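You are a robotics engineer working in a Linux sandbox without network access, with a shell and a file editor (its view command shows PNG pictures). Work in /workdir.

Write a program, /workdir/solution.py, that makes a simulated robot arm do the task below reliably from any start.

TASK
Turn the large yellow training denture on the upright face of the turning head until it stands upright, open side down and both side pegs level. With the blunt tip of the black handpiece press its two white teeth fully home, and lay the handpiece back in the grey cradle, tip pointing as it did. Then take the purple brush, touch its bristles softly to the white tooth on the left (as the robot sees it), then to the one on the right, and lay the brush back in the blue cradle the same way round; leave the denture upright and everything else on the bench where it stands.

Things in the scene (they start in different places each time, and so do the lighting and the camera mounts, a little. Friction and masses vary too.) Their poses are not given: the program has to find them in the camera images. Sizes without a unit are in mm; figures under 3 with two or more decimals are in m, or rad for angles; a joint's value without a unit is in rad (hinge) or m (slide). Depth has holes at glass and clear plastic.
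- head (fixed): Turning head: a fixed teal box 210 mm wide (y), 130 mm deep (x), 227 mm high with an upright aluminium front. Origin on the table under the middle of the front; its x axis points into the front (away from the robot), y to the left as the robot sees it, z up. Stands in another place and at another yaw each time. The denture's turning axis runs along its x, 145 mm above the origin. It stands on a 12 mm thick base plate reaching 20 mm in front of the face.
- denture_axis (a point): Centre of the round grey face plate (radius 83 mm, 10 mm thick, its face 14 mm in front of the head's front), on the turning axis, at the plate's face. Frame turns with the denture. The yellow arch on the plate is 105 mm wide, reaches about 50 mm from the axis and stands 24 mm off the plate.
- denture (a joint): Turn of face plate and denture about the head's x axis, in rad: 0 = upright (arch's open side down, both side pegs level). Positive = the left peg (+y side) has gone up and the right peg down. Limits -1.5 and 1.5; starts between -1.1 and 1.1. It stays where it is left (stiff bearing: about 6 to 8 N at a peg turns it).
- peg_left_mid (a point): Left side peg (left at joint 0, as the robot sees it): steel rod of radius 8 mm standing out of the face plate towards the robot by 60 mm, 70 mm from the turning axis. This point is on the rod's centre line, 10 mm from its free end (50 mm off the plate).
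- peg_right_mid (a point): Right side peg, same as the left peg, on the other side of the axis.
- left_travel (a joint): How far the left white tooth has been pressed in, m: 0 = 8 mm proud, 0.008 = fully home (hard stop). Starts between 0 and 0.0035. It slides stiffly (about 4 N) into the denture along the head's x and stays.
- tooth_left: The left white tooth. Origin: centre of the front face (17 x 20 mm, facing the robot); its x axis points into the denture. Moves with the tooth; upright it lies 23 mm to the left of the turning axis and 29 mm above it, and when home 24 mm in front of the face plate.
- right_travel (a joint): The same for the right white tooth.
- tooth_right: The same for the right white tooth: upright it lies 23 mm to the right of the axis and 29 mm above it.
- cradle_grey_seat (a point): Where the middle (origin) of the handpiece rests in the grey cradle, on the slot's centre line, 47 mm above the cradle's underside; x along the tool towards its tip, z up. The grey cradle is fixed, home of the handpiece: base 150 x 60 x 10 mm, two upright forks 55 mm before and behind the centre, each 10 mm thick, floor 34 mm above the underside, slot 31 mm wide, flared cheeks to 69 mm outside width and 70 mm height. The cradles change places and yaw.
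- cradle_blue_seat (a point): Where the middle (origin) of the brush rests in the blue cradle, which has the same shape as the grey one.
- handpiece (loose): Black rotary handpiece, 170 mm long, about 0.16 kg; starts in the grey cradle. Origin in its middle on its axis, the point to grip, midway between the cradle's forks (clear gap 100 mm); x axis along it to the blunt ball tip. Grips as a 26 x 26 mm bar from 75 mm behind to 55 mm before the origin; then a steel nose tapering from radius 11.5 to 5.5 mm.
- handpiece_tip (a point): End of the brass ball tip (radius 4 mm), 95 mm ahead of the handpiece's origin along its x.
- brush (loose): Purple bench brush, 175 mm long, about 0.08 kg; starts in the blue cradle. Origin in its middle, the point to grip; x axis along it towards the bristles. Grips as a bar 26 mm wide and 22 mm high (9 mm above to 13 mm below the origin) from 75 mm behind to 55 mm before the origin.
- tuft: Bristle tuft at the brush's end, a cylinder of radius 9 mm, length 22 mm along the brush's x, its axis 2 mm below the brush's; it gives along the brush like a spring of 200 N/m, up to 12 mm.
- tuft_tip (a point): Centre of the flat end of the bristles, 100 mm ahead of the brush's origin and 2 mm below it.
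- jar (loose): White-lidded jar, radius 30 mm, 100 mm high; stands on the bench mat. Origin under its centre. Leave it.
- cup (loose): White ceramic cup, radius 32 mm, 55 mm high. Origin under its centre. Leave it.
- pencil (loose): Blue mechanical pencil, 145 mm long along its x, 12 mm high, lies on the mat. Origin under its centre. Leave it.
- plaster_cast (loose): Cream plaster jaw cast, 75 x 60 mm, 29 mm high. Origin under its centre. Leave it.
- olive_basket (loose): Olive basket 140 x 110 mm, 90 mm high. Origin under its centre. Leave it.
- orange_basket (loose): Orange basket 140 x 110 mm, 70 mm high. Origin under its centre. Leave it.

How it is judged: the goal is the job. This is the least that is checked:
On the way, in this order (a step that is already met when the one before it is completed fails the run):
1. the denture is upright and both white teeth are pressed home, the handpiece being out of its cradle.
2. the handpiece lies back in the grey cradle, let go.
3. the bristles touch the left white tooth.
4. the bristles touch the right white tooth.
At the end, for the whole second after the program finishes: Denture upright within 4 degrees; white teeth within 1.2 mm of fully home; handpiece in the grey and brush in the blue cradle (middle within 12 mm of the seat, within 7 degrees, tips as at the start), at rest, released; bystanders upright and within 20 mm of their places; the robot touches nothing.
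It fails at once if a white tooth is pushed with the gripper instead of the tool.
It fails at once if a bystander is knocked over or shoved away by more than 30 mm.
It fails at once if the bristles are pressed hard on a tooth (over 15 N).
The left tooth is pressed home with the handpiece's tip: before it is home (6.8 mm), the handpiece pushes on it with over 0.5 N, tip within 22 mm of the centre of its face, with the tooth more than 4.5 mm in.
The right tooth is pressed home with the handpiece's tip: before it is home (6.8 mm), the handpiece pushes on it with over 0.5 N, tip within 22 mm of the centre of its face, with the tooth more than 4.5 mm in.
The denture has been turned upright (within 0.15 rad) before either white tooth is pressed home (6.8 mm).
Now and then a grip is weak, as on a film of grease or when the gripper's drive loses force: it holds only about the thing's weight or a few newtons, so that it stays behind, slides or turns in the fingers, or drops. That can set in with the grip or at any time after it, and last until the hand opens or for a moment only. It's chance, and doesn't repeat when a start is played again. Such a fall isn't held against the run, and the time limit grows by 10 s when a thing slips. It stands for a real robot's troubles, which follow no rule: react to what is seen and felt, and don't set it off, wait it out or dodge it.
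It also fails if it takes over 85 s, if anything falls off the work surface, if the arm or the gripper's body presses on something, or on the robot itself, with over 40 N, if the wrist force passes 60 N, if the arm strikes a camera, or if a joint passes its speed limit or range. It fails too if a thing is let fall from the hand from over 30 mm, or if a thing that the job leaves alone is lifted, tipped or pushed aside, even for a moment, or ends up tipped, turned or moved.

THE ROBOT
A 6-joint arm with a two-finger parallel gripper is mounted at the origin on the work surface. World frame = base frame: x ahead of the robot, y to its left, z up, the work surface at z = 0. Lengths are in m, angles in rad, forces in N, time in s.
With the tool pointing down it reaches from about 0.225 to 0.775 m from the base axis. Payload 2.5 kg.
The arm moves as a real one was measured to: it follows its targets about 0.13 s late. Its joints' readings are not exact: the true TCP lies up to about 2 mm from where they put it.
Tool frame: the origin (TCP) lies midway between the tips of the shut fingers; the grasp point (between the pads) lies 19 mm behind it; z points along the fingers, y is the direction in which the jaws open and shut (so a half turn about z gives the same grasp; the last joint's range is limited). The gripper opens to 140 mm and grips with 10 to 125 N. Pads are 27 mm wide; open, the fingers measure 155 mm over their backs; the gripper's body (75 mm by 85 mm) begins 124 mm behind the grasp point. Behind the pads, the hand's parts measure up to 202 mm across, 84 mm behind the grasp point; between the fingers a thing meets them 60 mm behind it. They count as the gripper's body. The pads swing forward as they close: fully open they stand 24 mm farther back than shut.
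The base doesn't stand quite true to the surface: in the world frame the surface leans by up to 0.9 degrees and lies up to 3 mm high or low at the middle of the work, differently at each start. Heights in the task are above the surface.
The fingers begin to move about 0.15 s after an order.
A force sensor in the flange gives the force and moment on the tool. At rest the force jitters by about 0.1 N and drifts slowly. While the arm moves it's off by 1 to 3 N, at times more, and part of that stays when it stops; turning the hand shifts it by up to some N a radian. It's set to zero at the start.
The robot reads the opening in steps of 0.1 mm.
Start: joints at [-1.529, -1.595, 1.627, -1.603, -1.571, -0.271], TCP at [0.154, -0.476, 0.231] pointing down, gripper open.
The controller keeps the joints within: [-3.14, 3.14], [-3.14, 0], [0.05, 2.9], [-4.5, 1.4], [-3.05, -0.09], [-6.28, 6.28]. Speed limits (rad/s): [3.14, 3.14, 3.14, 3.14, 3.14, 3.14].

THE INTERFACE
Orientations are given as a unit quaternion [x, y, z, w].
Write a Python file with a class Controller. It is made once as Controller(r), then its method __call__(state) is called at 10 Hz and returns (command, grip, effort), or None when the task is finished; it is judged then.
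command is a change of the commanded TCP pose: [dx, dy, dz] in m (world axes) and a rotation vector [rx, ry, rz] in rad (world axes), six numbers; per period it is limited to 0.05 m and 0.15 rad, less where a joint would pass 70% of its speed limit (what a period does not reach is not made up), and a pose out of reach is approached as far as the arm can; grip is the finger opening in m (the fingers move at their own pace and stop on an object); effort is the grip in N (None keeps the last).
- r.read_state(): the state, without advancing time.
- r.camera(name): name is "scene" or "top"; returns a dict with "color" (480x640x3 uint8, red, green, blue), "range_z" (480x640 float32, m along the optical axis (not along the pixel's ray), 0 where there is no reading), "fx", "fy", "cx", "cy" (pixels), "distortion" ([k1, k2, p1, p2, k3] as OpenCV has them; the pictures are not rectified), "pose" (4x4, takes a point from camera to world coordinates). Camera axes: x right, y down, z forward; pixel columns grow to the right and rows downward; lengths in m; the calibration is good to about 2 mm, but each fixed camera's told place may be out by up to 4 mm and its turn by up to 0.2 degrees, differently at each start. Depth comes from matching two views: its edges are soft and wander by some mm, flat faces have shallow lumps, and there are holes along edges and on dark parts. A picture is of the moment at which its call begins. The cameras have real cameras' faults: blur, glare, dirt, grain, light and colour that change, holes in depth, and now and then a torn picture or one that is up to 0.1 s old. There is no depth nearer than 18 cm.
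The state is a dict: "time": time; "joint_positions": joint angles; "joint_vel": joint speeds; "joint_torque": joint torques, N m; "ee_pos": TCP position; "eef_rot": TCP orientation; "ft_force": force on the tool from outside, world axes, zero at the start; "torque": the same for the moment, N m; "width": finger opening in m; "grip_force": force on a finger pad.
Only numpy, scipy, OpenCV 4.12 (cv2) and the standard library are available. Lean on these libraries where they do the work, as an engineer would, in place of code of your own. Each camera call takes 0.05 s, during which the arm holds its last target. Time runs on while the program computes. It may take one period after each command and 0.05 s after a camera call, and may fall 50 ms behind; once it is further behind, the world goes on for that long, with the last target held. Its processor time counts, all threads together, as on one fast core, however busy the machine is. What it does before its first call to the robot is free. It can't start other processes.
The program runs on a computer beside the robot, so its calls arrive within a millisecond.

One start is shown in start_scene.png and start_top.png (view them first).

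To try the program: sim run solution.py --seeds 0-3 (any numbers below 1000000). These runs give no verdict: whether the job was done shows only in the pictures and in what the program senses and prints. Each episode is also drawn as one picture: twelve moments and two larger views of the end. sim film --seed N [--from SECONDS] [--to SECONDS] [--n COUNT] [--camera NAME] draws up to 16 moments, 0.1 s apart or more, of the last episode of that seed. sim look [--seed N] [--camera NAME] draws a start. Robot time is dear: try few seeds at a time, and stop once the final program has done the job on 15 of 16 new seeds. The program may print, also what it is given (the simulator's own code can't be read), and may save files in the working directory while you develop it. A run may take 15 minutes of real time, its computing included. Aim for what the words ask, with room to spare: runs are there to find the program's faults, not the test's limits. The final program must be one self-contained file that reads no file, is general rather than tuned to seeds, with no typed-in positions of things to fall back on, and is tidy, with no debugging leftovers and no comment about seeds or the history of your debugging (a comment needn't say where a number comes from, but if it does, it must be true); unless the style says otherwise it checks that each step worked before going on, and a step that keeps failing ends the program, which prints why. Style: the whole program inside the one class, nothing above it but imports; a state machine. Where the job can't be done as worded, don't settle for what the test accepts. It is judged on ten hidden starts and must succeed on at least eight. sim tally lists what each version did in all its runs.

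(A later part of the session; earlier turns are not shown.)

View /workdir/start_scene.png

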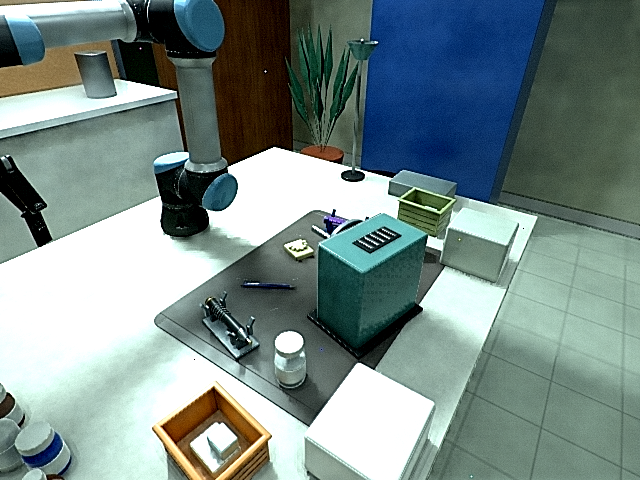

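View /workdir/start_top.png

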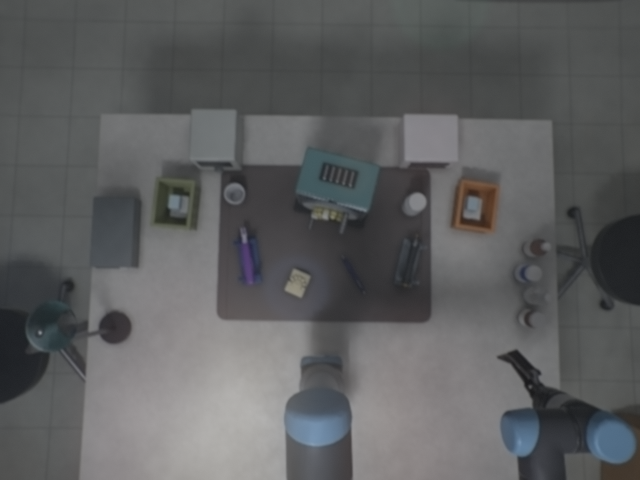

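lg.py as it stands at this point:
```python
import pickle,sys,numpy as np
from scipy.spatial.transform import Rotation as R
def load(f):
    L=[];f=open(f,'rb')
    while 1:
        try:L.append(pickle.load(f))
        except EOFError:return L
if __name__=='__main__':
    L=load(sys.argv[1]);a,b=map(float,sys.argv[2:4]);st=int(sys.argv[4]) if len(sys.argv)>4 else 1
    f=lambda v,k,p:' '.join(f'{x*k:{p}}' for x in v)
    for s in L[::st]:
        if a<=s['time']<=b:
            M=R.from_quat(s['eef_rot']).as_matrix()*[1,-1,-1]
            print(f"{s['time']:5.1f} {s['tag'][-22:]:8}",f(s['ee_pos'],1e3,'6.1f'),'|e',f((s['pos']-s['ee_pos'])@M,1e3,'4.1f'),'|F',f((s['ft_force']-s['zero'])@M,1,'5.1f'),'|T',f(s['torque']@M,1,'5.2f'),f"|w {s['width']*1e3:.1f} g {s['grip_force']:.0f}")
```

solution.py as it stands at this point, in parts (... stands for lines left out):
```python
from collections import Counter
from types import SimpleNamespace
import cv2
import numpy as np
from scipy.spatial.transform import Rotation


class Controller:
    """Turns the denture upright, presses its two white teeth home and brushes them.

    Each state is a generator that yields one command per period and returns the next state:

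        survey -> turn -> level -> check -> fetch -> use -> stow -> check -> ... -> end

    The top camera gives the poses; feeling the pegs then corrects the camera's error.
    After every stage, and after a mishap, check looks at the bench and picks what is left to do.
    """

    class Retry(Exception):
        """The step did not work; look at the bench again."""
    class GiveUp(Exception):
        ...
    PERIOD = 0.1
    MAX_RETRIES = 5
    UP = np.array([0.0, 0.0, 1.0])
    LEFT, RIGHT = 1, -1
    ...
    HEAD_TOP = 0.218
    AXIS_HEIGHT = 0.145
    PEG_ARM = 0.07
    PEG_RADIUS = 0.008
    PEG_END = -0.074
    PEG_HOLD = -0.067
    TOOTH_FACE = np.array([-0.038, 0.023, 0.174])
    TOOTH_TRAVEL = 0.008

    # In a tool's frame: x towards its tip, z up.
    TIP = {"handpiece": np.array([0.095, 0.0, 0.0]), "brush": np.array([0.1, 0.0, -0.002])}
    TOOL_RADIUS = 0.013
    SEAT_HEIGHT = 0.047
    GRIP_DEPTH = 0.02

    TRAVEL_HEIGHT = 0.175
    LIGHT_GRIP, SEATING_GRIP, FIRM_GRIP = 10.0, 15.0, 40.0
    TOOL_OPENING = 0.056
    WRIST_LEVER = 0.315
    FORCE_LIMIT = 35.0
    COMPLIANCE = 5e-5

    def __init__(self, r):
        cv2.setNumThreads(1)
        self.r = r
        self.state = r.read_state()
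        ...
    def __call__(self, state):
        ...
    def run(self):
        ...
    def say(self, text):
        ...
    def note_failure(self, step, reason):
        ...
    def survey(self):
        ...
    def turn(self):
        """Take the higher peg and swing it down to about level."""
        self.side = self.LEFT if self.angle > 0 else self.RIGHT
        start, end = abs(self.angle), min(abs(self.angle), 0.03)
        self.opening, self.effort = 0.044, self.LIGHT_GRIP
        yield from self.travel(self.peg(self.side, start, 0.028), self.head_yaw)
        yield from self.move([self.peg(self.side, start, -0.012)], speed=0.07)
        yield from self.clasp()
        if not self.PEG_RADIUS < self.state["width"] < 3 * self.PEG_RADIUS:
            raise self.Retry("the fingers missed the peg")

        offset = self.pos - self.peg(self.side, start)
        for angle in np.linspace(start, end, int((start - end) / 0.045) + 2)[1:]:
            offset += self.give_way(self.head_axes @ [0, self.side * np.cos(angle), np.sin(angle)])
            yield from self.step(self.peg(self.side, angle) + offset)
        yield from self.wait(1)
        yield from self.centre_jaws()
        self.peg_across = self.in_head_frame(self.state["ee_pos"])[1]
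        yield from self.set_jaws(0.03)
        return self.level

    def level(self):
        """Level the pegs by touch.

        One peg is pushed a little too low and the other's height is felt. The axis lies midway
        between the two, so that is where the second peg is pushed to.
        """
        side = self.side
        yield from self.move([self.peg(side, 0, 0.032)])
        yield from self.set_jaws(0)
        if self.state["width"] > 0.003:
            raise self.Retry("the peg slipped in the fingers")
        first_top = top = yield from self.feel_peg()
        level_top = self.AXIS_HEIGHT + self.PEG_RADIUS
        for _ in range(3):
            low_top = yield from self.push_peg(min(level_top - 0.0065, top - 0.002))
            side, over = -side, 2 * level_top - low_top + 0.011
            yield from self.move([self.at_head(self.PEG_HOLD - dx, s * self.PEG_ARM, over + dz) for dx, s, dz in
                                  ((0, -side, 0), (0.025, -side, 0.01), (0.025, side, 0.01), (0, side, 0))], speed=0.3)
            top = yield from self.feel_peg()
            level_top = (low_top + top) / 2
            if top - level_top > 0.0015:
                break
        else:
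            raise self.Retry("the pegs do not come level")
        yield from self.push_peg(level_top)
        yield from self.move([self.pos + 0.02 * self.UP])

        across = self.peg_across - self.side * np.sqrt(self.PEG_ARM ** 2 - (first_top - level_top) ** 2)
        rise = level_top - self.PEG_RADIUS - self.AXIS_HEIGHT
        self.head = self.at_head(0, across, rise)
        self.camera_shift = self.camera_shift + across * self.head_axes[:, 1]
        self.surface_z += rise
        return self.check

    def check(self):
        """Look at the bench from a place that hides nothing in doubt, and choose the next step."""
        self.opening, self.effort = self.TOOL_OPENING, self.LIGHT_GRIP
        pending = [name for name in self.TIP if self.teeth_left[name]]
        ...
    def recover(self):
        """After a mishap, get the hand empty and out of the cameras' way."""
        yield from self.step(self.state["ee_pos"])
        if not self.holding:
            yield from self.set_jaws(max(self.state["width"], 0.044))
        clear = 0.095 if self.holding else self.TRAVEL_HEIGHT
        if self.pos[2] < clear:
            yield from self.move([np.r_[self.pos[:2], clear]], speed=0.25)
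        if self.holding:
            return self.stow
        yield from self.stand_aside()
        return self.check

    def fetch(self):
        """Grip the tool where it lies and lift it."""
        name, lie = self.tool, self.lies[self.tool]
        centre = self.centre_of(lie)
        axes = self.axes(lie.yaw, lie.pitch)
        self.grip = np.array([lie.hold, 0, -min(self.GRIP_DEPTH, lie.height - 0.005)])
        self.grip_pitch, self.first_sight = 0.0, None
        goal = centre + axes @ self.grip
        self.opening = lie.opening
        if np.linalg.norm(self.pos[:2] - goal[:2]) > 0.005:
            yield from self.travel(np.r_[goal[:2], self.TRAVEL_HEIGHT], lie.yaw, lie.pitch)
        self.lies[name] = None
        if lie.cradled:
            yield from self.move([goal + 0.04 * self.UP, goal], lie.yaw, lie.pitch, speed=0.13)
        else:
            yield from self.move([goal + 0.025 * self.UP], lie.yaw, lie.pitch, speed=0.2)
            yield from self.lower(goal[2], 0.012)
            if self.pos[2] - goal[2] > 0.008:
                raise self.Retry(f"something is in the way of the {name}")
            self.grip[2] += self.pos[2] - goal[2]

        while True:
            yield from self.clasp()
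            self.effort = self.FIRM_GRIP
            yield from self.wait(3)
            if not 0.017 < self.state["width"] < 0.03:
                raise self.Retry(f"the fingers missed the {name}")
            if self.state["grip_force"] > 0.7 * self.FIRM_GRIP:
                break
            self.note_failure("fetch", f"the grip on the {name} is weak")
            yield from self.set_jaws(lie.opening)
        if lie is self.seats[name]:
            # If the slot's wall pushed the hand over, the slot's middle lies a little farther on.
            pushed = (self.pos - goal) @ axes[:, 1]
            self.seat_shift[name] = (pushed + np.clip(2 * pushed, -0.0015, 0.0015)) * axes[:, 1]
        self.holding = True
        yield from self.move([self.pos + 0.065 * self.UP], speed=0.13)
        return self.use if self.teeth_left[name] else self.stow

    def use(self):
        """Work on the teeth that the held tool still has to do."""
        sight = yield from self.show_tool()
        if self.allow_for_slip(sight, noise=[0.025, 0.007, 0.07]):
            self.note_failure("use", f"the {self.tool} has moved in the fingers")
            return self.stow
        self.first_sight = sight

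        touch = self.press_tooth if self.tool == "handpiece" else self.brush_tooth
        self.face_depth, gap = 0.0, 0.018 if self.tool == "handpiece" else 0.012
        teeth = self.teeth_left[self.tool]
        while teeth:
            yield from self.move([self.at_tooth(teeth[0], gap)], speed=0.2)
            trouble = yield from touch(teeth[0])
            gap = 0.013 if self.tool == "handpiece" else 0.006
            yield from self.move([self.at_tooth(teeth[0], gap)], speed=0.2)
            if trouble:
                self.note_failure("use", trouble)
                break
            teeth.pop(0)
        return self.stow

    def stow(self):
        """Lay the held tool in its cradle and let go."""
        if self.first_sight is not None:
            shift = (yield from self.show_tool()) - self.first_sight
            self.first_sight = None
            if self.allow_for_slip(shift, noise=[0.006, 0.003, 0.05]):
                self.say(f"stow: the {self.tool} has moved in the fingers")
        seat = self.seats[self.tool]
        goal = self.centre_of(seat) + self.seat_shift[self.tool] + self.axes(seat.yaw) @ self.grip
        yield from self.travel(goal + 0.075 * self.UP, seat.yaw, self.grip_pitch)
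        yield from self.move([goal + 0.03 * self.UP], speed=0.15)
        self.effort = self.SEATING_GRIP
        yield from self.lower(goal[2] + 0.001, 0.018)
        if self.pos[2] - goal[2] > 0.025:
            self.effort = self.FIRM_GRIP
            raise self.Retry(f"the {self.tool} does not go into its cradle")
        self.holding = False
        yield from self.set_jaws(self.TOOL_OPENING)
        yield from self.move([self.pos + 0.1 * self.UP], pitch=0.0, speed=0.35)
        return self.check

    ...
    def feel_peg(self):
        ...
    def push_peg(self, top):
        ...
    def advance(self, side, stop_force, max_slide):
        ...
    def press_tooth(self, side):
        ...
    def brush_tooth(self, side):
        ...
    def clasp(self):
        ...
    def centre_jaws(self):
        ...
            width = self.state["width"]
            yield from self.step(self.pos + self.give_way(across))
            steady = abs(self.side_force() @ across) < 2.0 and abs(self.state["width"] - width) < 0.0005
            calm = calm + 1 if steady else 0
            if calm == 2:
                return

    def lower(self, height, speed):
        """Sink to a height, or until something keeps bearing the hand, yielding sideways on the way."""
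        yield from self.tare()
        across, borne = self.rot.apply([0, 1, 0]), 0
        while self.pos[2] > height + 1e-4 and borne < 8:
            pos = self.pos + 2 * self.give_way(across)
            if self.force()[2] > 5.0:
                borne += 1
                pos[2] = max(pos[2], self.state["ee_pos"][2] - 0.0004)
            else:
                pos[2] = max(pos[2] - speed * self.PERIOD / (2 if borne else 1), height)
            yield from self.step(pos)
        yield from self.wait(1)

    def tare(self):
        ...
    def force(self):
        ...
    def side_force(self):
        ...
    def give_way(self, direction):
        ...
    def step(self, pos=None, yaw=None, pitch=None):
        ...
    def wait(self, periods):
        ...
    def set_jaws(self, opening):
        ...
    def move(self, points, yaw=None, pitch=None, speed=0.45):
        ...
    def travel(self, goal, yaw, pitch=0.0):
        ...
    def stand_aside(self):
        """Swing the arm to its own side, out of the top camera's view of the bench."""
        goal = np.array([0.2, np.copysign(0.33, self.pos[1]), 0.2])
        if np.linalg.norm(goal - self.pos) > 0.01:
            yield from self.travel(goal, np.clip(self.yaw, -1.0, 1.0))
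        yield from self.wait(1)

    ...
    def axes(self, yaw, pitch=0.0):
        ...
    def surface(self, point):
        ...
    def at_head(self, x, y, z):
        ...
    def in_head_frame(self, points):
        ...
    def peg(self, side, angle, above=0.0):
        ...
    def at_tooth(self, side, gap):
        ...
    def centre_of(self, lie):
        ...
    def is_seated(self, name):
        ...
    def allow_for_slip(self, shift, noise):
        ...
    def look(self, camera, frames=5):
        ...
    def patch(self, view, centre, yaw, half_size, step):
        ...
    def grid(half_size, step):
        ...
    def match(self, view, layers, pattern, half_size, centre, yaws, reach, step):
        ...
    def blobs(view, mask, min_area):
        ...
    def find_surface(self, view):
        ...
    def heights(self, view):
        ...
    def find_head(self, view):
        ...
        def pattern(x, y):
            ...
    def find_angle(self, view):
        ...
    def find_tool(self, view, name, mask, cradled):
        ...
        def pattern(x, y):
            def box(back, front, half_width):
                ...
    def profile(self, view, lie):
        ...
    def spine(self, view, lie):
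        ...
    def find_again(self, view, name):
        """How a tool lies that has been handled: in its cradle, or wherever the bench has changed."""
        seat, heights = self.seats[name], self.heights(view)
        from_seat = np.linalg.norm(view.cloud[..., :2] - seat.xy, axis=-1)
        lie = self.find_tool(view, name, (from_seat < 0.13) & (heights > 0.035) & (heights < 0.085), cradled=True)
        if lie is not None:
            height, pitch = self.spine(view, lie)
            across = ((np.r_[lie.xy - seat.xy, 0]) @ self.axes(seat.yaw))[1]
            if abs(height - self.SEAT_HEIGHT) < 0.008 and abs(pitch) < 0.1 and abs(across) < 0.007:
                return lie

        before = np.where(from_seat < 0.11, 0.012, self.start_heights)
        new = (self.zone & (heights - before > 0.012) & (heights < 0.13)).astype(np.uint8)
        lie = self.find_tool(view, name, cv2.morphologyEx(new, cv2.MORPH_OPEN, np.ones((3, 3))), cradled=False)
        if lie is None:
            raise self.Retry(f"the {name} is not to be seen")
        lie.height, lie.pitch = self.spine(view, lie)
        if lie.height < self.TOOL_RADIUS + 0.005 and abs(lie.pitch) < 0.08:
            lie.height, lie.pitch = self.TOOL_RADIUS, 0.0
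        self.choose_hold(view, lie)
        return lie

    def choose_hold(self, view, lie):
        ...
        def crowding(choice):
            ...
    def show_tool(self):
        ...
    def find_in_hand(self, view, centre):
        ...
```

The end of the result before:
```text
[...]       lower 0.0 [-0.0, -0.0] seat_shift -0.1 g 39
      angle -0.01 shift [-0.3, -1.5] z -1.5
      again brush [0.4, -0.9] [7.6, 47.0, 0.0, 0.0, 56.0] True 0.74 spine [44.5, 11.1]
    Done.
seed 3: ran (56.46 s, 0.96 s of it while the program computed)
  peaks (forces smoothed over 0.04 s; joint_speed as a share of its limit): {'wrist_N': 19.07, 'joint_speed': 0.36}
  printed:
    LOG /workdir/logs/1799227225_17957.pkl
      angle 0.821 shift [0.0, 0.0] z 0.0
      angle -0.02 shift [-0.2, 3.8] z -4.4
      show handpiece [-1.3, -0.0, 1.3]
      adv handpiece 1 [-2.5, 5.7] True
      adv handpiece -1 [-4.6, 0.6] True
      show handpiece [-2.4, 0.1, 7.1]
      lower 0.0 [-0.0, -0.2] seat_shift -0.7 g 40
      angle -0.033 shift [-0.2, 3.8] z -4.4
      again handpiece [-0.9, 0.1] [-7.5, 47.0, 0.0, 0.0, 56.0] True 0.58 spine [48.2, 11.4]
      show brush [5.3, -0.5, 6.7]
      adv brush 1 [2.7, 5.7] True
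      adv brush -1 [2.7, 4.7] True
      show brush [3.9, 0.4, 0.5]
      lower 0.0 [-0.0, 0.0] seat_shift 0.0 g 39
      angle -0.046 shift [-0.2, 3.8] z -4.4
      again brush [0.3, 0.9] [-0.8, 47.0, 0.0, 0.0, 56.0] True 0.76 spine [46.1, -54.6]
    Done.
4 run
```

```bash
cd /workdir; python3 - <<'E'
s=open('solution.py').read()
def rep(a,b):
    global s
    assert s.count(a)==1,(s.count(a),a)
    s=s.replace(a,b)
rep("LIGHT_GRIP, SEATING_GRIP, FIRM_GRIP = 10.0, 15.0, 40.0","LIGHT_GRIP, FIRM_GRIP = 10.0, 40.0")
rep("FORCE_LIMIT = 35.0","FORCE_LIMIT = 45.0")
rep('''[goal + 0.03 * self.UP], speed=0.15)
        self.effort = self.SEATING_GRIP
        yield from self.lower(goal[2] + 0.001, 0.018)
        if self.pos[2] - goal[2] > 0.025:
            self.effort = self.FIRM_GRIP
''','''[goal + 0.026 * self.UP], speed=0.15)
        yield from self.lower(goal[2] + 0.001)
        if self.pos[2] - goal[2] > 0.024:
''')
rep("self.lower(goal[2], 0.012)","self.lower(goal[2])")
rep("def lower(self, height, speed):","def lower(self, height):")
rep('"""Sink to a height','"""Sink slowly to a height')
rep("speed * self.PERIOD / (2 if borne else 1)","(0.0006 if borne else 0.0012)")
rep('''        if self.holding:
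            return self.stow
        yield from self.stand_aside()''','''        if self.holding:
            self.allow_for_slip((yield from self.show_tool()), self.SIGHT_ERROR)
            self.first_sight = None
            return self.stow
        yield from self.stand_aside()''')
rep("noise=[0.025, 0.007, 0.07]","self.SIGHT_ERROR")
rep("noise=[0.006, 0.003, 0.05]","self.SIGHT_SCATTER")
rep('''    GRIP_DEPTH = 0.02
''','''    GRIP_DEPTH = 0.02

    # Of the held tool as the scene camera sees it (forward, up, pitch): in one look, and between two.
    SIGHT_ERROR = np.array([0.025, 0.007, 0.07])
    SIGHT_SCATTER = np.array([0.006, 0.003, 0.05])
''')
open('solution.py','w').write(s)
w=open('wrap.txt').read().replace("lower(s,h,v)","lower(s,h)").replace("lower(h,v)","lower(h)")
open('wrap.txt','w').write(w)
E
cat > probe.txt <<'E'

_B2=Controller
class Controller(_B2):
    def use(s):
        yield from s.show_tool(); s.face_depth=0; A=s.head_axes
        def P(side,d,y=0,z=0): return s.at_tooth(side,0)+A@[d,y,z]
        def feel(side,dirn,lim,v=.0005):
            yield from s.tare()
            for i in range(int(lim/v)):
                if np.linalg.norm(s.state['torque']-s.torque_zero)>.08 : break
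                yield from s.step(s.pos+A@dirn*v)
            else: return np.full(3,np.nan)
            r=(s.state['ee_pos']-s.at_tooth(side,0))@A
            yield from s.step(s.state['ee_pos']-A@dirn*.002)
            return r
        for side in(1,-1):
            yield from s.move([P(side,-.012)]); d=(yield from feel(side,np.array([1,0,0]),.02,.0008))[0]
            yield from s.move([P(side,-.012),P(side,-.012,0,.02),P(side,d+.003,0,.02)],speed=.1)
            top=(yield from feel(side,np.array([0,0,-1]),.015))[2]
            yield from s.move([P(side,-.012,0,.02),P(side,-.012,-side*.019),P(side,d+.003,-side*.019)],speed=.1)
            inner=(yield from feel(side,np.array([0,side,0]),.015))[1]
            yield from s.move([P(side,-.012,-side*.019)],speed=.1)
            print('PROBE',side,'face',_r(d),'top',_r(top),'inner',_r(inner))
        yield from s.move([P(1,-.012)]); yield from s.press_tooth(1); yield from s.move([P(1,-.005)],speed=.1)
        for y,z in((0,0),(-.015,.004),(.012,-.012),(0,.015),(0,-.015),(.014,0)):
            yield from s.move([P(1,-.005,y,z)],speed=.1); r=yield from feel(1,np.array([1,0,0]),.012); print('ARCH',y,z,_r(r[0])); yield from s.move([P(1,-.005,y,z)],speed=.1)
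        return None
E
cat solution.py wrap.txt probe.txt > devp.py; sim run devp.py --seeds 1,3 | grep -v drawn
```

```text
seed 1: ran (61.09 s, 0.64 s of it while the program computed)
  peaks (forces smoothed over 0.04 s; joint_speed as a share of its limit): {'wrist_N': 20.68, 'joint_speed': 0.37}
  printed:
    LOG /workdir/logs/1799227324_26184.pkl
      angle 0.052 shift [0.0, 0.0] z 0.0
      angle 0.038 shift [1.4, -6.1] z 0.4
      show handpiece [1.3, 1.9, -16.0]
    PROBE 1 face -1.3 top 11.2 inner -11.5
    PROBE -1 face -3.8 top 11.1 inner 11.2
      adv handpiece 1 [-0.7, 4.5] True
    ARCH 0 0 0.3
    ARCH -0.015 0.004 nan
    ARCH 0.012 -0.012 nan
    ARCH 0 0.015 nan
    ARCH 0 -0.015 0.2
    ARCH 0.014 0 0.8
    Done.
seed 3: ran (61.65 s, 0.7 s of it while the program computed)
  peaks (forces smoothed over 0.04 s; joint_speed as a share of its limit): {'wrist_N': 17.96, 'joint_speed': 0.36}
  printed:
    LOG /workdir/logs/1799227324_26185.pkl
      angle 0.821 shift [0.0, 0.0] z 0.0
      angle -0.037 shift [-0.2, 3.8] z -4.4
      show handpiece [-1.8, 0.7, -1.4]
    PROBE 1 face -2.7 top 13.7 inner -12.6
    PROBE -1 face -0.3 top 13.6 inner 13.2
      adv handpiece 1 [-2.5, 5.7] True
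    ARCH 0 0 0.3
    ARCH -0.015 0.004 nan
    ARCH 0.012 -0.012 nan
    ARCH 0 0.015 nan
    ARCH 0 -0.015 0.8
    ARCH 0.014 0 1.2
    Done.
2 run
```

```bash
cd /workdir; cat > drop.txt <<'E'

_B2=Controller
class Controller(_B2):
    _n=0;_t=None
    def __call__(s,st):
        out=super().__call__(st)
        if out is None: return out
        if s._t is None and hasattr(s,'head'):
            g=np.random.default_rng(int(s.head[1]*1e3+500)//6+SALT); s._t=(['handpiece','brush'][g.integers(2)],g.integers(2),g.uniform(0.0,0.24)); print('PLAN',s._t)
        if s._t and s.holding and s.tool==s._t[0] and s._n==0 and st['ee_pos'][2]>.085 and (len(s.teeth_left[s.tool])==0)==s._t[1]:
            d=abs(st['ee_pos'][1]-s.seats[s.tool].xy[1])
            if (d<s._t[2]) if s._t[1] else (d>s._t[2]): s._n=1; print('DROP',st['time'],st['ee_pos'])
        if 0<s._n<3:
            s._n+=1; return out[0],.034,out[2]
        return out
E
(cat solution.py wrap.txt; echo SALT=0; cat drop.txt) > devd.py; sim run devd.py --seeds 20-23
```

```text
seed 20: ran (56.2 s, 1.0 s of it while the program computed)
  peaks (forces smoothed over 0.04 s; joint_speed as a share of its limit): {'wrist_N': 20.58, 'joint_speed': 0.37}
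  printed:
    LOG /workdir/logs/1799227397_28281.pkl
      angle 0.373 shift [0.0, 0.0] z 0.0
    PLAN ('brush', np.int64(1), 0.2051491077423594)
      angle -0.045 shift [-0.0, 2.1] z -0.2
      show handpiece [0.7, 1.2, -5.6]
      adv handpiece 1 [-5.6, 2.4] True
      adv handpiece -1 [-4.3, 0.8] True
      show handpiece [-0.3, 1.1, 2.8]
      lower 0.0 [-0.0, 0.0] seat_shift 0.0 g 41
      angle -0.054 shift [-0.0, 2.1] z -0.2
      again handpiece [0.8, -0.6] [1.4, 47.0, 0.0, 0.0, 56.0] True 0.7 spine [49.0, 3.9]
      show brush [3.5, -2.5, -1.3]
      adv brush 1 [3.7, 5.7] True
      adv brush -1 [2.7, 4.7] True
      show brush [5.2, -1.8, 11.5]
    DROP 47.7333 [ 0.4283029  -0.0829128   0.13343694]
      grip? 47.9 0.0 32.9
    48.2 s, stow: the brush slipped out of the fingers
      angle -0.069 shift [-0.0, 2.1] z -0.2
    50.5 s, check: the brush is not to be seen
      angle -0.054 shift [-0.0, 2.1] z -0.2
    51.5 s, check: the brush is not to be seen
      angle -0.072 shift [-0.0, 2.1] z -0.2
    52.5 s, check: the brush is not to be seen
      angle -0.051 shift [-0.0, 2.1] z -0.2
    53.6 s, check: the brush is not to be seen
      angle -0.074 shift [-0.0, 2.1] z -0.2
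    54.6 s, check: the brush is not to be seen
    Giving up: check keeps failing (the brush is not to be seen).
seed 21: ran (57.82 s, 0.82 s of it while the program computed)
  peaks (forces smoothed over 0.04 s; joint_speed as a share of its limit): {'wrist_N': 22.98, 'joint_speed': 0.38}
  printed:
    LOG /workdir/logs/1799227397_28280.pkl
      angle 0.729 shift [0.0, 0.0] z 0.0
    PLAN ('brush', np.int64(1), 0.04208501844765677)
      angle 0.024 shift [-0.9, -4.2] z 2.1
    18.5 s, fetch: the grip on the handpiece is weak
    20.3 s, fetch: the grip on the handpiece is weak
      show handpiece [-10.0, 1.1, 7.2]
      adv handpiece 1 [-5.5, 2.3] True
      adv handpiece -1 [-5.4, 0.8] True
      show handpiece [-8.4, 0.9, 4.0]
      lower 0.0 [-0.2, -0.9] seat_shift 1.9 g 41
      angle 0.022 shift [-0.9, -4.2] z 2.1
      again handpiece [-0.2, -0.5] [41.2, 47.0, 0.0, 0.0, 56.0] True 0.63 spine [48.1, -3.6]
      show brush [-6.3, -0.2, 8.2]
      adv brush 1 [2.7, 5.7] True
      adv brush -1 [2.7, 5.7] True
      show brush [-4.8, 0.5, 0.3]
    DROP 52.9333 [ 0.47011667 -0.22679606  0.10490362]
      grip? 53.1 0.0 32.9
    53.4 s, stow: the brush slipped out of the fingers
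      angle 0.015 shift [-0.9, -4.2] z 2.1
      again brush [-1.4, 3.4] [-5.7, 47.0, 0.0, 0.0, 56.0] True 0.81 spine [44.7, -9.6]
    Done.
seed 22: ran (50.31 s, 1.06 s of it while the program computed)
  peaks (forces smoothed over 0.04 s; joint_speed as a share of its limit): {'wrist_N': 23.19, 'joint_speed': 0.45}
  printed:
    LOG /workdir/logs/1799227397_28282.pkl
      angle 0.238 shift [0.0, 0.0] z 0.0
    PLAN ('handpiece', np.int64(1), 0.13228126939207563)
      angle -0.023 shift [-0.1, 1.0] z -1.5
    17.6 s, fetch: the grip on the handpiece is weak
      show handpiece [-1.4, 3.2, -5.1]
      adv handpiece 1 [-0.6, 5.8] True
      adv handpiece -1 [-6.5, 1.3] True
      show handpiece [-3.3, 3.2, -11.9]
    DROP 31.275 [0.42970725 0.16006741 0.10115888]
      grip? 31.5 0.0 32.9
    31.8 s, stow: the handpiece slipped out of the fingers
      angle -0.017 shift [-0.1, 1.0] z -1.5
    35.8 s, check: the handpiece is not to be seen
      angle -0.04 shift [-0.1, 1.0] z -1.5
    39.0 s, check: the handpiece is not to be seen
      angle -0.028 shift [-0.1, 1.0] z -1.5
    42.2 s, check: the handpiece is not to be seen
      angle -0.017 shift [-0.1, 1.0] z -1.5
    45.5 s, check: the handpiece is not to be seen
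      angle -0.019 shift [-0.1, 1.0] z -1.5
    48.7 s, check: the handpiece is not to be seen
    Giving up: check keeps failing (the handpiece is not to be seen).
seed 23: ran (66.48 s, 1.13 s of it while the program computed)
  peaks (forces smoothed over 0.04 s; joint_speed as a share of its limit): {'wrist_N': 19.54, 'joint_speed': 0.5}
  printed:
    LOG /workdir/logs/1799227397_28278.pkl
      angle 0.632 shift [0.0, 0.0] z 0.0
    PLAN ('brush', np.int64(0), 0.11322455891949537)
      angle 0.0 shift [0.5, 2.5] z 2.0
      show handpiece [1.5, -0.5, 12.1]
      adv handpiece 1 [-6.6, 0.4] True
      adv handpiece -1 [-6.5, 1.5] True
      show handpiece [0.7, -0.1, 19.5]
      lower 0.0 [-0.0, -0.0] seat_shift -0.1 g 40
      angle 0.017 shift [0.5, 2.5] z 2.0
      again handpiece [-0.0, 1.8] [-10.2, 47.0, 0.0, 0.0, 56.0] True 0.61 spine [48.3, -31.6]
    DROP 39.7667 [0.45591768 0.14168829 0.13157104]
      grip? 40.0 0.0 32.9
    40.3 s, use: the brush slipped out of the fingers
      angle 0.031 shift [0.5, 2.5] z 2.0
      again brush [-8.4, -296.0] [277.7, 13.0, 0.0, 0.0, 56.0] False 0.68 spine [16.8, 20.2]
      lower 0.0 [-0.0, 0.1] seat_shift 0.0 g 0
      show brush [3.7, -0.9, -2.3]
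      adv brush 1 [0.7, 3.7] True
      adv brush -1 [3.7, 5.7] True
      show brush [3.4, -1.5, 1.5]
      lower 0.0 [-0.0, -0.0] seat_shift 0.0 g 39
      angle 0.016 shift [0.5, 2.5] z 2.0
      again brush [0.9, 0.6] [-16.1, 47.0, 0.0, 0.0, 56.0] True 0.74 spine [48.4, 15.8]
    Done.
seed 20 drawn, picture: /workdir/pics/film_27_20.png
seed 21 drawn, picture: /workdir/pics/film_27_21.png
seed 22 drawn, picture: /workdir/pics/film_27_22.png
seed 23 drawn, picture: /workdir/pics/film_27_23.png
4 run
```

```bash
cd /workdir; cat > lt.py <<'E'
from lg import *
from solution import *
import cv2
rows=[]
for f in sys.argv[1:]:
    f,k=(f.split(':')+['-1'])[:2]
    S=[x for s in load(f) for x in s['snaps'] if x[0]=='top'];c,col,cl,K,pose,dist,a=S[int(k)]
    h=cl[...,2]-(cl[...,:2]-a['surface_xy'])@a['slope']-a['seen_surface_z']
    d=cv2.applyColorMap(np.clip(np.nan_to_num(h/.08)*255,0,255).astype(np.uint8),cv2.COLORMAP_TURBO)
    rows.append(np.hstack([cv2.resize(im[140:380,160:480],None,fx=2.5,fy=2.5) for im in(np.clip(col[...,::-1]*1.4,0,255).astype(np.uint8),d)]))
cv2.imwrite('t.png',np.vstack(rows))
E
python3 lt.py logs/*28281.pkl logs/*28282.pkl;  python3 lg.py logs/*28280.pkl 16 22.5
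```

View /workdir/t.png

```text
 16.0 fetch/move  469.8  284.4  125.7 |e -0.0 -0.0 -16.5 |F   0.8   0.0   1.0 |T  0.02 -0.01 -0.01 |w 56.0 g 0
 16.1 fetch/move  469.8  284.4  120.0 |e -0.1 -0.0 -23.3 |F   0.6  -0.4   1.1 |T  0.03 -0.01  0.00 |w 56.0 g 0
 16.2 fetch/move  469.8  284.4  110.4 |e -0.1 -0.0 -26.2 |F   0.6   0.7   0.1 |T  0.02 -0.01 -0.01 |w 56.0 g 0
 16.3 fetch/move  469.7  284.4   98.5 |e -0.0  0.0 -26.8 |F   0.8   0.3  -0.3 |T  0.02 -0.03 -0.00 |w 56.0 g 0
 16.4 fetch/move  469.7  284.4   86.1 |e  0.0  0.0 -27.0 |F  -0.1  -0.1  -0.0 |T  0.01 -0.02 -0.01 |w 56.0 g 0
 16.5 fetch/move  469.7  284.4   73.7 |e  0.0  0.0 -27.0 |F   0.6  -0.7  -0.3 |T  0.03 -0.01 -0.01 |w 56.0 g 0
 16.6 fetch/move  469.6  284.4   61.2 |e  0.1  0.1 -25.3 |F   0.2  -0.4   1.3 |T  0.04 -0.01  0.00 |w 56.0 g 0
 16.7 fetch/move  469.6  284.3   48.9 |e  0.1  0.1 -19.3 |F  -0.4  -0.9   0.7 |T  0.02 -0.01 -0.00 |w 56.0 g 0
 16.8 fetch/move  469.5  284.3   38.4 |e  0.1  0.1 -10.4 |F  -0.1   0.1  -0.2 |T  0.02 -0.01 -0.02 |w 56.0 g 0
 16.9 fetch/clasp/tare/wait  469.4  284.3   31.6 |e  0.2  0.1 -3.7 |F   0.1  -0.7   0.0 |T  0.02 -0.02 -0.00 |w 56.0 g 0
 17.0 fetch/clasp/tare/wait  469.4  284.3   28.7 |e  0.1  0.1 -0.8 |F   0.6   0.1   0.4 |T  0.02 -0.02 -0.02 |w 56.0 g 0
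 17.1 fetch/clasp/tare/wait  469.4  284.3   28.1 |e  0.1  0.0 -0.1 |F   0.2  -0.1   0.7 |T  0.02 -0.02 -0.00 |w 56.0 g 0
 17.2 fetch/clasp  469.5  284.3   27.9 |e  0.0  0.0 -0.0 |F   0.0   0.0   0.0 |T  0.01 -0.01 -0.00 |w 56.0 g 0
 17.3 fetch/clasp  469.5  284.3   27.9 |e  0.0  0.0 -0.0 |F  -0.2   0.2  -0.1 |T  0.02 -0.02  0.00 |w 56.0 g 0
 17.4 fetch/clasp  469.5  284.3   27.9 |e -0.0  0.0 -0.0 |F  -0.2   0.0  -0.0 |T  0.02 -0.02 -0.00 |w 47.2 g 0
 17.5 fetch/clasp  469.5  284.3   27.9 |e  0.0  0.0  0.0 |F  -0.0   0.3  -0.0 |T  0.02 -0.02 -0.01 |w 37.2 g 0
 17.6 fetch/clasp  469.5  284.3   27.9 |e  0.0  0.1 -0.0 |F  -0.8   3.5   0.8 |T  0.54  0.06 -0.01 |w 27.3 g 0
 17.7 fetch/clasp  469.6  284.4   28.0 |e -0.0  0.0 -0.1 |F  -0.2   0.2   1.1 |T -0.00  0.01 -0.03 |w 26.4 g 9
 17.8 fetch/clasp/centre  469.6  284.4   28.0 |e -0.0  0.0 -0.1 |F  -0.0  -0.3   1.0 |T -0.10  0.05 -0.02 |w 26.4 g 9
 17.9 fetch/clasp/centre  469.6  284.7   28.0 |e  0.0 -0.2 -0.1 |F  -0.2   2.6  -0.3 |T  0.84 -0.02 -0.18 |w 25.6 g 12
 18.0 fetch/clasp/centre  469.6  284.7   28.0 |e  0.0 -0.1 -0.0 |F  -0.1   2.1  -0.4 |T  0.70 -0.04 -0.13 |w 25.9 g 5
 18.1 fetch/clasp/centre  469.6  284.7   28.0 |e  0.0 -0.0 -0.0 |F  -0.1   1.1  -0.2 |T  0.48 -0.00 -0.11 |w 25.9 g 5
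 18.2 fetch/wait  469.6  284.8   28.0 |e  0.0 -0.1 -0.0 |F  -0.5   0.8   0.0 |T  0.39  0.02 -0.10 |w 25.9 g 5
 18.3 fetch/wait  469.6  284.8   28.0 |e  0.0 -0.1 -0.0 |F  -0.4   1.0   0.1 |T  0.35  0.03 -0.09 |w 25.9 g 5
 18.4 fetch/wait  469.6  284.8   28.0 |e  0.0 -0.1 -0.0 |F  -0.6   0.8   0.2 |T  0.33  0.03 -0.08 |w 25.9 g 5
 18.5 fetch/set_ja/wait  469.6  284.8   28.0 |e  0.0 -0.1 -0.0 |F  -0.4   1.2  -0.0 |T  0.33  0.04 -0.08 |w 25.9 g 5
 18.6 fetch/set_ja/wait  469.6  284.8   28.0 |e  0.0 -0.1 -0.0 |F  -0.2   0.8   0.2 |T  0.32  0.03 -0.08 |w 25.9 g 5
 18.7 fetch/set_ja/wait  469.6  284.7   27.9 |e  0.0 -0.0 -0.0 |F   0.0   0.4  -0.3 |T  0.01 -0.03  0.01 |w 35.8 g 0
 18.8 fetch/set_ja/wait  469.6  284.7   27.9 |e  0.0 -0.0 -0.0 |F  -0.1   0.1  -0.1 |T  0.02 -0.02 -0.00 |w 55.7 g 0
 18.9 fetch/clasp/tare/wait  469.6  284.7   27.9 |e  0.0 -0.0  0.0 |F   0.0   0.0  -0.3 |T  0.02 -0.02  0.00 |w 56.0 g 0
 19.0 fetch/clasp/tare/wait  469.6  284.7   27.9 |e  0.0  0.0  0.0 |F   0.2  -0.1   0.1 |T  0.02 -0.01  0.00 |w 56.0 g 0
 19.1 fetch/clasp/tare/wait  469.6  284.7   27.9 |e  0.0  0.0  0.0 |F   0.1  -0.0  -0.1 |T  0.02 -0.02 -0.00 |w 56.0 g 0
 19.2 fetch/clasp  469.6  284.7   27.9 |e  0.0  0.0  0.0 |F   0.0   0.0   0.0 |T  0.02 -0.02 -0.00 |w 56.0 g 0
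 19.3 fetch/clasp  469.6  284.7   27.9 |e  0.0 -0.0  0.0 |F   0.3   0.3  -0.0 |T  0.02 -0.02 -0.00 |w 56.0 g 0
 19.4 fetch/clasp  469.6  284.7   27.9 |e  0.0 -0.0 -0.0 |F   0.5  -0.1  -0.2 |T  0.02 -0.01 -0.00 |w 47.2 g 0
 19.5 fetch/clasp  469.6  284.7   27.9 |e  0.0  0.0 -0.0 |F   0.1   0.1  -0.3 |T  0.03 -0.02 -0.00 |w 37.2 g 0
 19.6 fetch/clasp  469.6  284.7   27.9 |e  0.0 -0.0  0.0 |F   0.2  -0.3  -0.6 |T  0.03 -0.02  0.00 |w 27.3 g 0
 19.7 fetch/clasp  469.6  284.8   28.0 |e -0.0 -0.1 -0.1 |F   1.0   1.4  -0.2 |T  0.36 -0.06 -0.08 |w 25.8 g 10
 19.8 fetch/clasp/centre  469.6  284.8   28.0 |e -0.0 -0.0 -0.1 |F   0.5   1.3  -0.1 |T  0.33 -0.03 -0.07 |w 25.8 g 10
 19.9 fetch/clasp/centre  469.6  284.9   28.0 |e -0.0 -0.0 -0.1 |F   0.4   1.3  -0.2 |T  0.38 -0.01 -0.10 |w 25.8 g 10
 20.0 fetch/wait  469.6  284.9   28.0 |e -0.0 -0.1 -0.1 |F   0.3   0.7  -0.1 |T  0.30  0.02 -0.08 |w 25.8 g 10
 20.1 fetch/wait  469.6  284.9   28.0 |e -0.0 -0.1 -0.1 |F   0.2   0.9   0.5 |T  0.22  0.05 -0.08 |w 25.2 g 27
 20.2 fetch/wait  469.6  284.9   28.0 |e -0.0 -0.1 -0.1 |F   0.1   0.8   0.3 |T  0.20  0.06 -0.07 |w 25.2 g 27
 20.3 fetch/set_ja/wait  469.6  284.9   28.0 |e  0.0 -0.1 -0.0 |F   0.1   1.0  -0.1 |T  0.27 -0.01 -0.07 |w 25.3 g 23
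 20.4 fetch/set_ja/wait  469.6  284.9   28.0 |e  0.0 -0.1 -0.0 |F   0.3   0.9   0.2 |T  0.27 -0.00 -0.07 |w 25.3 g 22
 20.5 fetch/set_ja/wait  469.6  284.9   27.9 |e  0.0 -0.0 -0.0 |F   0.5  -0.1  -0.2 |T  0.02 -0.02  0.01 |w 35.3 g 0
 20.6 fetch/set_ja/wait  469.6  284.8   27.9 |e  0.0  0.0  0.0 |F   0.3   0.0  -0.3 |T  0.03 -0.02 -0.00 |w 55.6 g 0
 20.7 fetch/clasp/tare/wait  469.6  284.8   27.9 |e  0.0  0.0  0.0 |F   0.6  -0.1  -0.4 |T  0.02 -0.02  0.01 |w 56.0 g 0
 20.8 fetch/clasp/tare/wait  469.6  284.8   27.9 |e  0.0  0.0  0.0 |F   0.1  -0.1  -0.3 |T  0.02 -0.02  0.00 |w 56.0 g 0
 20.9 fetch/clasp/tare/wait  469.6  284.8   27.9 |e  0.0  0.0 -0.0 |F   0.3  -0.0  -0.4 |T  0.03 -0.02  0.01 |w 56.0 g 0
 21.0 fetch/clasp  469.6  284.8   27.9 |e -0.0 -0.0 -0.0 |F   0.0   0.0   0.0 |T  0.02 -0.02  0.00 |w 56.0 g 0
 21.1 fetch/clasp  469.6  284.8   27.9 |e  0.0  0.0  0.0 |F   0.2   0.3   0.4 |T  0.03 -0.02  0.00 |w 56.0 g 0
 21.2 fetch/clasp  469.6  284.8   27.9 |e  0.0  0.0  0.0 |F   0.1  -0.0   0.4 |T  0.02 -0.02 -0.00 |w 47.2 g 0
 21.3 fetch/clasp  469.6  284.8   27.9 |e  0.0  0.0  0.0 |F  -0.3   0.0   0.1 |T  0.04 -0.01  0.00 |w 37.2 g 0
 21.4 fetch/clasp  469.6  284.8   27.9 |e -0.0  0.0 -0.0 |F  -0.2   0.2   0.3 |T  0.03 -0.01 -0.00 |w 27.3 g 0
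 21.5 fetch/clasp  469.7  284.9   28.0 |e -0.0 -0.1 -0.1 |F  -0.1   1.0   0.2 |T  0.25 -0.05 -0.04 |w 25.6 g 10
 21.6 fetch/clasp/centre  469.7  284.9   28.0 |e -0.0 -0.0 -0.1 |F  -0.2   0.9   0.7 |T  0.22 -0.05 -0.04 |w 25.6 g 10
 21.7 fetch/clasp/centre  469.7  284.9   28.0 |e -0.0 -0.0 -0.1 |F  -0.4   0.7   1.1 |T  0.15 -0.02 -0.04 |w 25.6 g 11
 21.8 fetch/wait  469.7  285.0   28.0 |e -0.0 -0.0 -0.1 |F   0.3   0.5   0.9 |T  0.08 -0.00 -0.04 |w 25.6 g 11
 21.9 fetch/wait  469.8  285.0   28.1 |e -0.1 -0.1 -0.2 |F  -0.1   0.4   2.4 |T  0.05  0.01 -0.00 |w 24.7 g 41
 22.0 fetch/wait  469.8  285.0   28.1 |e -0.1 -0.1 -0.2 |F  -0.0   0.1   2.5 |T  0.03  0.00 -0.00 |w 24.7 g 41
 22.1 fetch/move  469.8  285.0   28.1 |e -0.1 -0.1  1.6 |F  -0.2   0.1   2.6 |T  0.03 -0.01 -0.00 |w 24.7 g 41
 22.2 fetch/move  469.6  285.0   28.2 |e -0.0 -0.0  8.0 |F  -0.3   1.1  -1.4 |T  0.23 -0.06 -0.04 |w 24.7 g 41
 22.3 fetch/move  469.4  285.0   30.2 |e  0.1 -0.1 17.3 |F  -0.1   1.7  -2.3 |T  0.38 -0.06 -0.06 |w 24.7 g 41
 22.4 fetch/move  469.4  285.0   36.1 |e  0.1 -0.1 24.4 |F   0.5   1.3  -2.3 |T  0.46 -0.07 -0.08 |w 24.7 g 41
```

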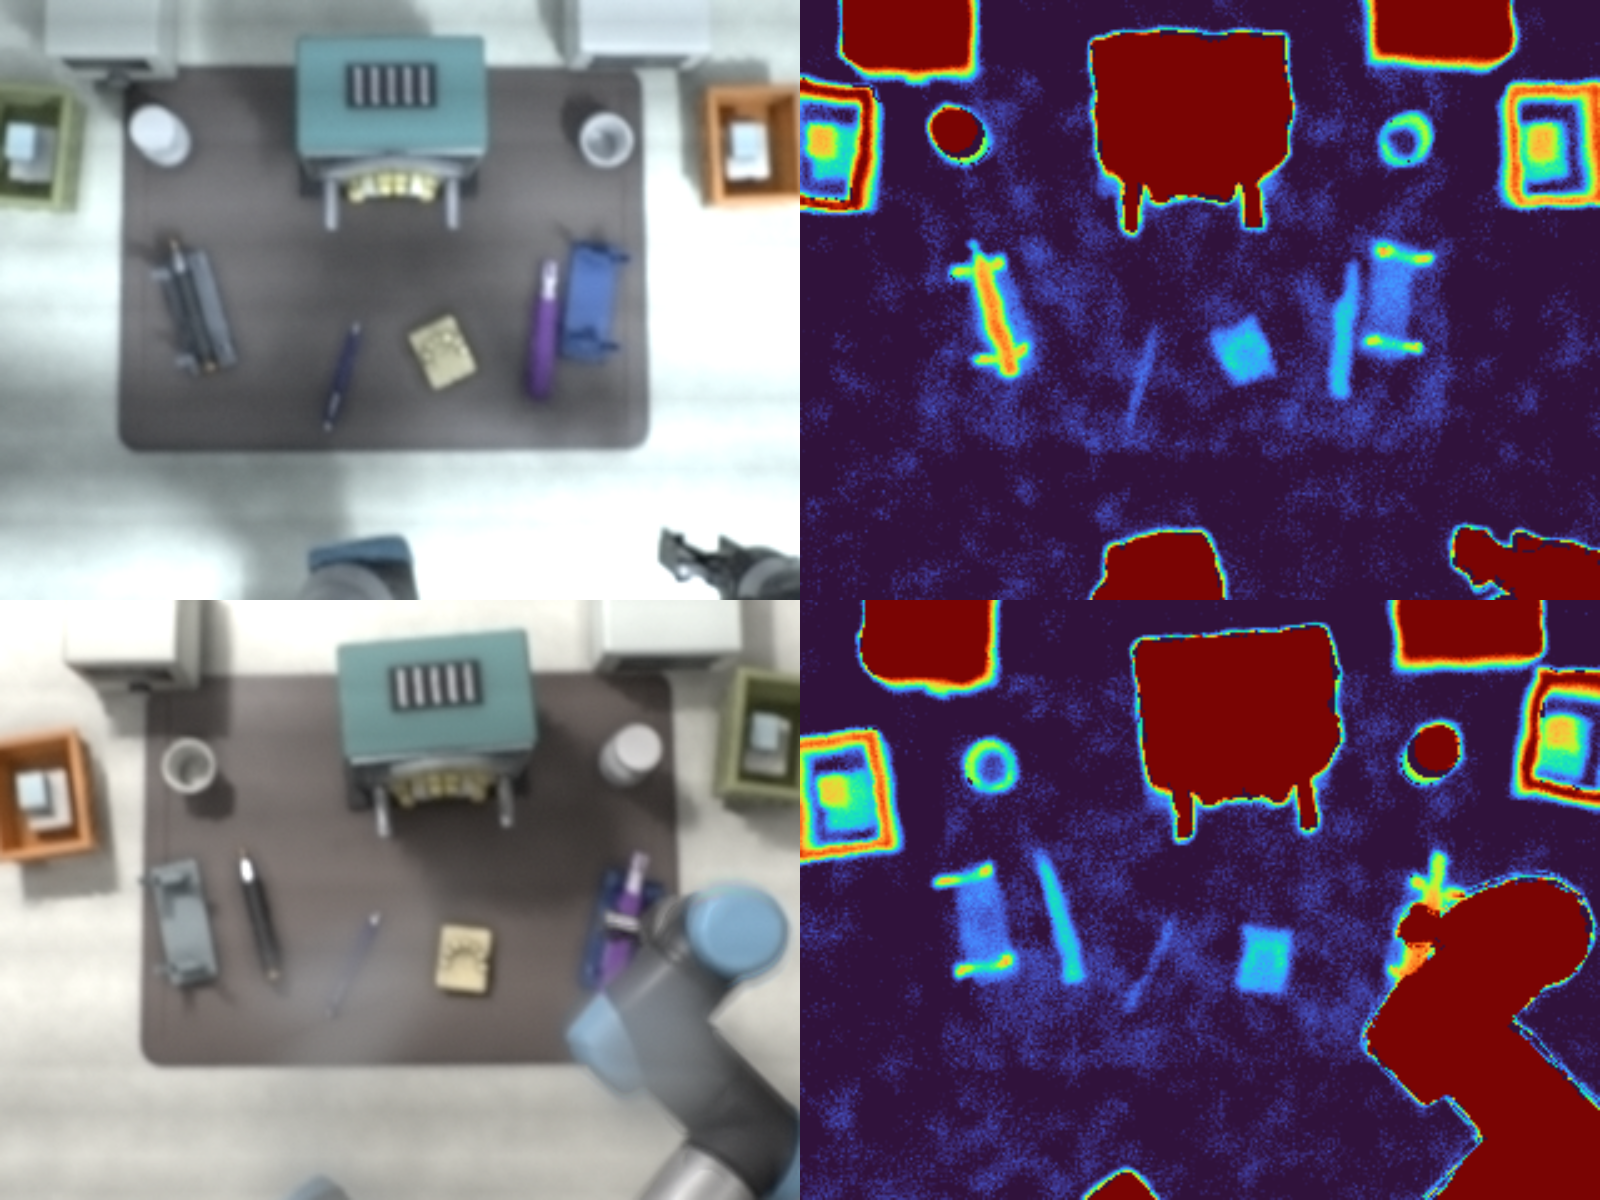

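```bash
cd /workdir; python3 - <<'E'
s=open('solution.py').read()
def rep(a,b,n=1):
    global s
    assert s.count(a)==n,(s.count(a),a)
    s=s.replace(a,b)
rep('''        from_seat = np.linalg.norm(view.cloud[..., :2] - seat.xy, axis=-1)
        lie = self.find_tool(view, name, (from_seat < 0.13) & (heights > 0.035) & (heights < 0.085), cradled=True)
''','''        x, y, _ = abs((view.cloud - [*seat.xy, 0]) @ self.axes(seat.yaw)).transpose(2, 0, 1)
        home = (x < 0.125) & (y < 0.055)
        lie = self.find_tool(view, name, home & (heights > 0.035) & (heights < 0.085), cradled=True)
''')
rep('''        before = np.where(from_seat < 0.11, 0.012, self.start_heights)
        new = (self.zone & (heights - before > 0.012) & (heights < 0.13)).astype(np.uint8)
        lie = self.find_tool(view, name, cv2.morphologyEx(new, cv2.MORPH_OPEN, np.ones((3, 3))), cradled=False)
''','''        forks, base = (abs(x - 0.055) < 0.013) & (y < 0.043), (x < 0.078) & (y < 0.033)
        bare = np.select([forks, base, home], [0.06, 0.01, 0.0], self.start_heights)
        new = (self.zone & (heights - bare > 0.011) & (heights < 0.13)).astype(np.uint8)
        new = cv2.morphologyEx(new, cv2.MORPH_OPEN, np.ones((3, 3)))
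        lie = self.find_tool(view, name, cv2.morphologyEx(new, cv2.MORPH_CLOSE, np.ones((11, 11))), cradled=False)
''')
rep('''        self.surface_z += rise
        return self.check

    def check(self):
        """Look at the bench from a place that hides nothing in doubt, and choose the next step."""
''','''        self.surface_z += rise
        self.level_reading = None
        return self.withdraw

    def withdraw(self):
        """Uncover the work just done: wait over the next tool if it is untouched, else stand aside."""
''')
rep('''            yield from self.stand_aside()
        view = self.look("top")

        self.angle = self.find_angle(view)
        if self.angle is None:
            raise self.Retry("the pegs are not to be seen")
        if abs(self.angle) > 0.09:
            self.note_failure("turn", f"the denture is {np.degrees(self.angle):.0f} degrees off upright")
            return self.turn
''','''            yield from self.stand_aside()
        return self.check

    def check(self):
        """Look at the bench and choose the next step."""
        yield from self.wait(1)
        view = self.look("top")
        self.angle = self.find_angle(view)
        if self.angle is None:
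            raise self.Retry("the pegs are not to be seen")
        if not self.levelled:
            return self.turn
        # The camera reads the angle with a steady error, so later readings are held against the first.
        if self.level_reading is None:
            self.level_reading = self.angle
        if abs(self.angle) > 0.15 or abs(self.angle - self.level_reading) > 0.06:
            self.note_failure("turn", "the denture does not stand upright")
            return self.turn

''')
rep("        self.level_reading = None\n        return self.withdraw","        self.levelled, self.level_reading = True, None\n        return self.withdraw")
rep('''        self.side = self.LEFT if''','''        self.levelled = False
        self.side = self.LEFT if''')
rep('''pitch=0.0, speed=0.35)
        return self.check''','''pitch=0.0, speed=0.35)
        return self.withdraw''')
rep('''np.clip(self.yaw, -1.0, 1.0))
        yield from self.wait(1)
''','''np.clip(self.yaw, -1.0, 1.0))
''')
rep('''        survey -> turn -> level -> check -> fetch -> use -> stow -> check -> ... -> end
''','''        survey -> turn -> level -> withdraw -> check -> end
                                     ^           |
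                                   stow <- use <- fetch
''')
open('solution.py','w').write(s)
E
cat > fa.py <<'E'
from lg import *
from solution import *
import time
for f in sys.argv[1:]:
    f,n,k=(f.split(':')+['-1'])[:3]
    S=[x for s in load(f) for x in s['snaps'] if x[0]=='top']
    V=lambda x:SimpleNamespace(colour=x[1],cloud=x[2].astype(float),lens=x[3],pose=x[4],distortion=x[5])
    C=Controller.__new__(Controller);C.__dict__.update(S[int(k)][6]);C.find_surface(V(S[0]));C.start_heights=C.heights(V(S[0]))
    t=time.process_time()
    try:print(C.find_again(V(S[int(k)]),n),time.process_time()-t)
    except Exception as e:print(repr(e))
E
python3 fa.py logs/*28281.pkl:brush logs/*28282.pkl:handpiece logs/*28278.pkl:brush:3; python3 lg.py logs/*28278.pkl 43 52 4
```

```text
 43.5 fetch/travel/move  237.9  281.3  196.6 |e 63.8 -64.2 -6.4 |F   1.1   1.1  -1.2 |T  0.12  0.10  0.13 |w 56.0 g 0
 43.9 fetch/travel/move  340.8  145.6  186.8 |e 55.4 -76.1 -6.7 |F   0.0  -0.8   0.1 |T  0.02 -0.01  0.14 |w 56.0 g 0
 44.3 fetch/travel/move  439.7   12.4  177.3 |e 17.1 -32.8 -2.8 |F  -1.0  -1.5  -0.1 |T -0.21 -0.12  0.15 |w 56.0 g 0
 44.7 fetch/move  461.5  -17.7  163.6 |e -0.5  0.4 -33.2 |F  -0.6   2.1   0.6 |T  0.01 -0.03  0.15 |w 56.0 g 0
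 45.1 fetch/move  461.6  -17.7   97.5 |e -0.6  0.5 -38.5 |F  -2.0   0.2  -2.3 |T  0.01 -0.02  0.17 |w 56.0 g 0
 45.5 /lower/lower/tare/wait  461.1  -17.6   37.5 |e  0.2 -0.1 -5.2 |F  -1.6   1.0  -0.0 |T  0.00  0.01  0.14 |w 56.0 g 0
 45.9 fetch/lower/lower  461.3  -17.6   32.1 |e -0.0  0.0 -2.2 |F  -0.3   0.3   0.7 |T  0.00 -0.03  0.15 |w 56.0 g 0
 46.3 fetch/lower/lower  461.3  -17.6   27.7 |e -0.0  0.0 -2.6 |F  -0.5   0.6   0.3 |T  0.00 -0.01  0.15 |w 56.0 g 0
 46.7 fetch/lower/lower  461.3  -17.6   22.9 |e -0.0  0.0 -2.6 |F   0.2   0.3   0.8 |T  0.02 -0.01  0.16 |w 56.0 g 0
 47.1 fetch/lower/lower  461.3  -17.6   18.1 |e -0.0  0.0 -2.6 |F  -0.4  -0.1   0.8 |T  0.03 -0.01  0.14 |w 56.0 g 0
 47.5 fetch/lower/lower  461.3  -17.6   13.3 |e -0.0  0.0 -2.6 |F  -0.1   0.5   1.1 |T  0.03 -0.01  0.14 |w 56.0 g 0
 47.9 fetch/lower/lower/wait  461.2  -17.6    8.5 |e -0.0  0.0 -1.2 |F  -0.4   0.4   0.8 |T  0.03 -0.01  0.14 |w 56.0 g 0
 48.3 fetch/clasp  461.2  -17.6    7.3 |e  0.0 -0.0 -0.0 |F   0.0   0.0   0.0 |T  0.03 -0.01  0.14 |w 56.0 g 0
 48.7 fetch/clasp  461.2  -17.6    7.3 |e  0.0 -0.0  0.0 |F  -0.0  -0.1  -0.2 |T  0.02 -0.01  0.13 |w 27.3 g 0
 49.1 fetch/wait  461.3  -17.6    7.4 |e -0.1  0.0 -0.1 |F  -0.1   0.3   0.9 |T  0.02 -0.01  0.14 |w 21.5 g 12
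 49.5 fetch/move  461.2  -17.6    7.6 |e  0.1 -0.1  8.0 |F  -0.0   0.4  -1.0 |T  0.04  0.01  0.13 |w 20.3 g 39
 49.9 fetch/move  461.3  -17.6   37.7 |e  0.2 -0.2 26.2 |F  -1.0  -1.0  -2.1 |T -0.02 -0.01  0.15 |w 20.3 g 39
 50.3 w_t/show_t/travel/move  460.7  -17.5   71.4 |e -16.8  6.7  0.9 |F   0.3  -0.3  -1.7 |T -0.03 -0.06  0.15 |w 20.3 g 39
 50.7 w_t/show_t/travel/move  440.3   13.0  106.1 |e  4.4 34.3 46.8 |F  -0.3  -1.3  -2.8 |T -0.03  0.03  0.14 |w 20.3 g 39
 51.1 use/show_t/show_t/wait  446.2   57.4  165.9 |e -0.2  1.2  1.7 |F   0.7   0.1  -1.2 |T  0.07  0.01  0.14 |w 20.3 g 39
 51.6 use/move  457.4   61.3  168.2 |e 28.1 13.2  1.0 |F   0.2  -0.3  -1.4 |T -0.05  0.12  0.13 |w 20.3 g 39
Traceback (most recent call last):
  File "/workdir/fa.py", line 6, in <module>
    S=[x for s in load(f) for x in s['snaps'] if x[0]=='top']
                  ~~~~^^^
  File "/workdir/lg.py", line 4, in load
    L=[];f=open(f,'rb')
           ~~~~^^^^^^^^
FileNotFoundError: [Errno 2] No such file or directory: 'logs/*28281.pkl'
```

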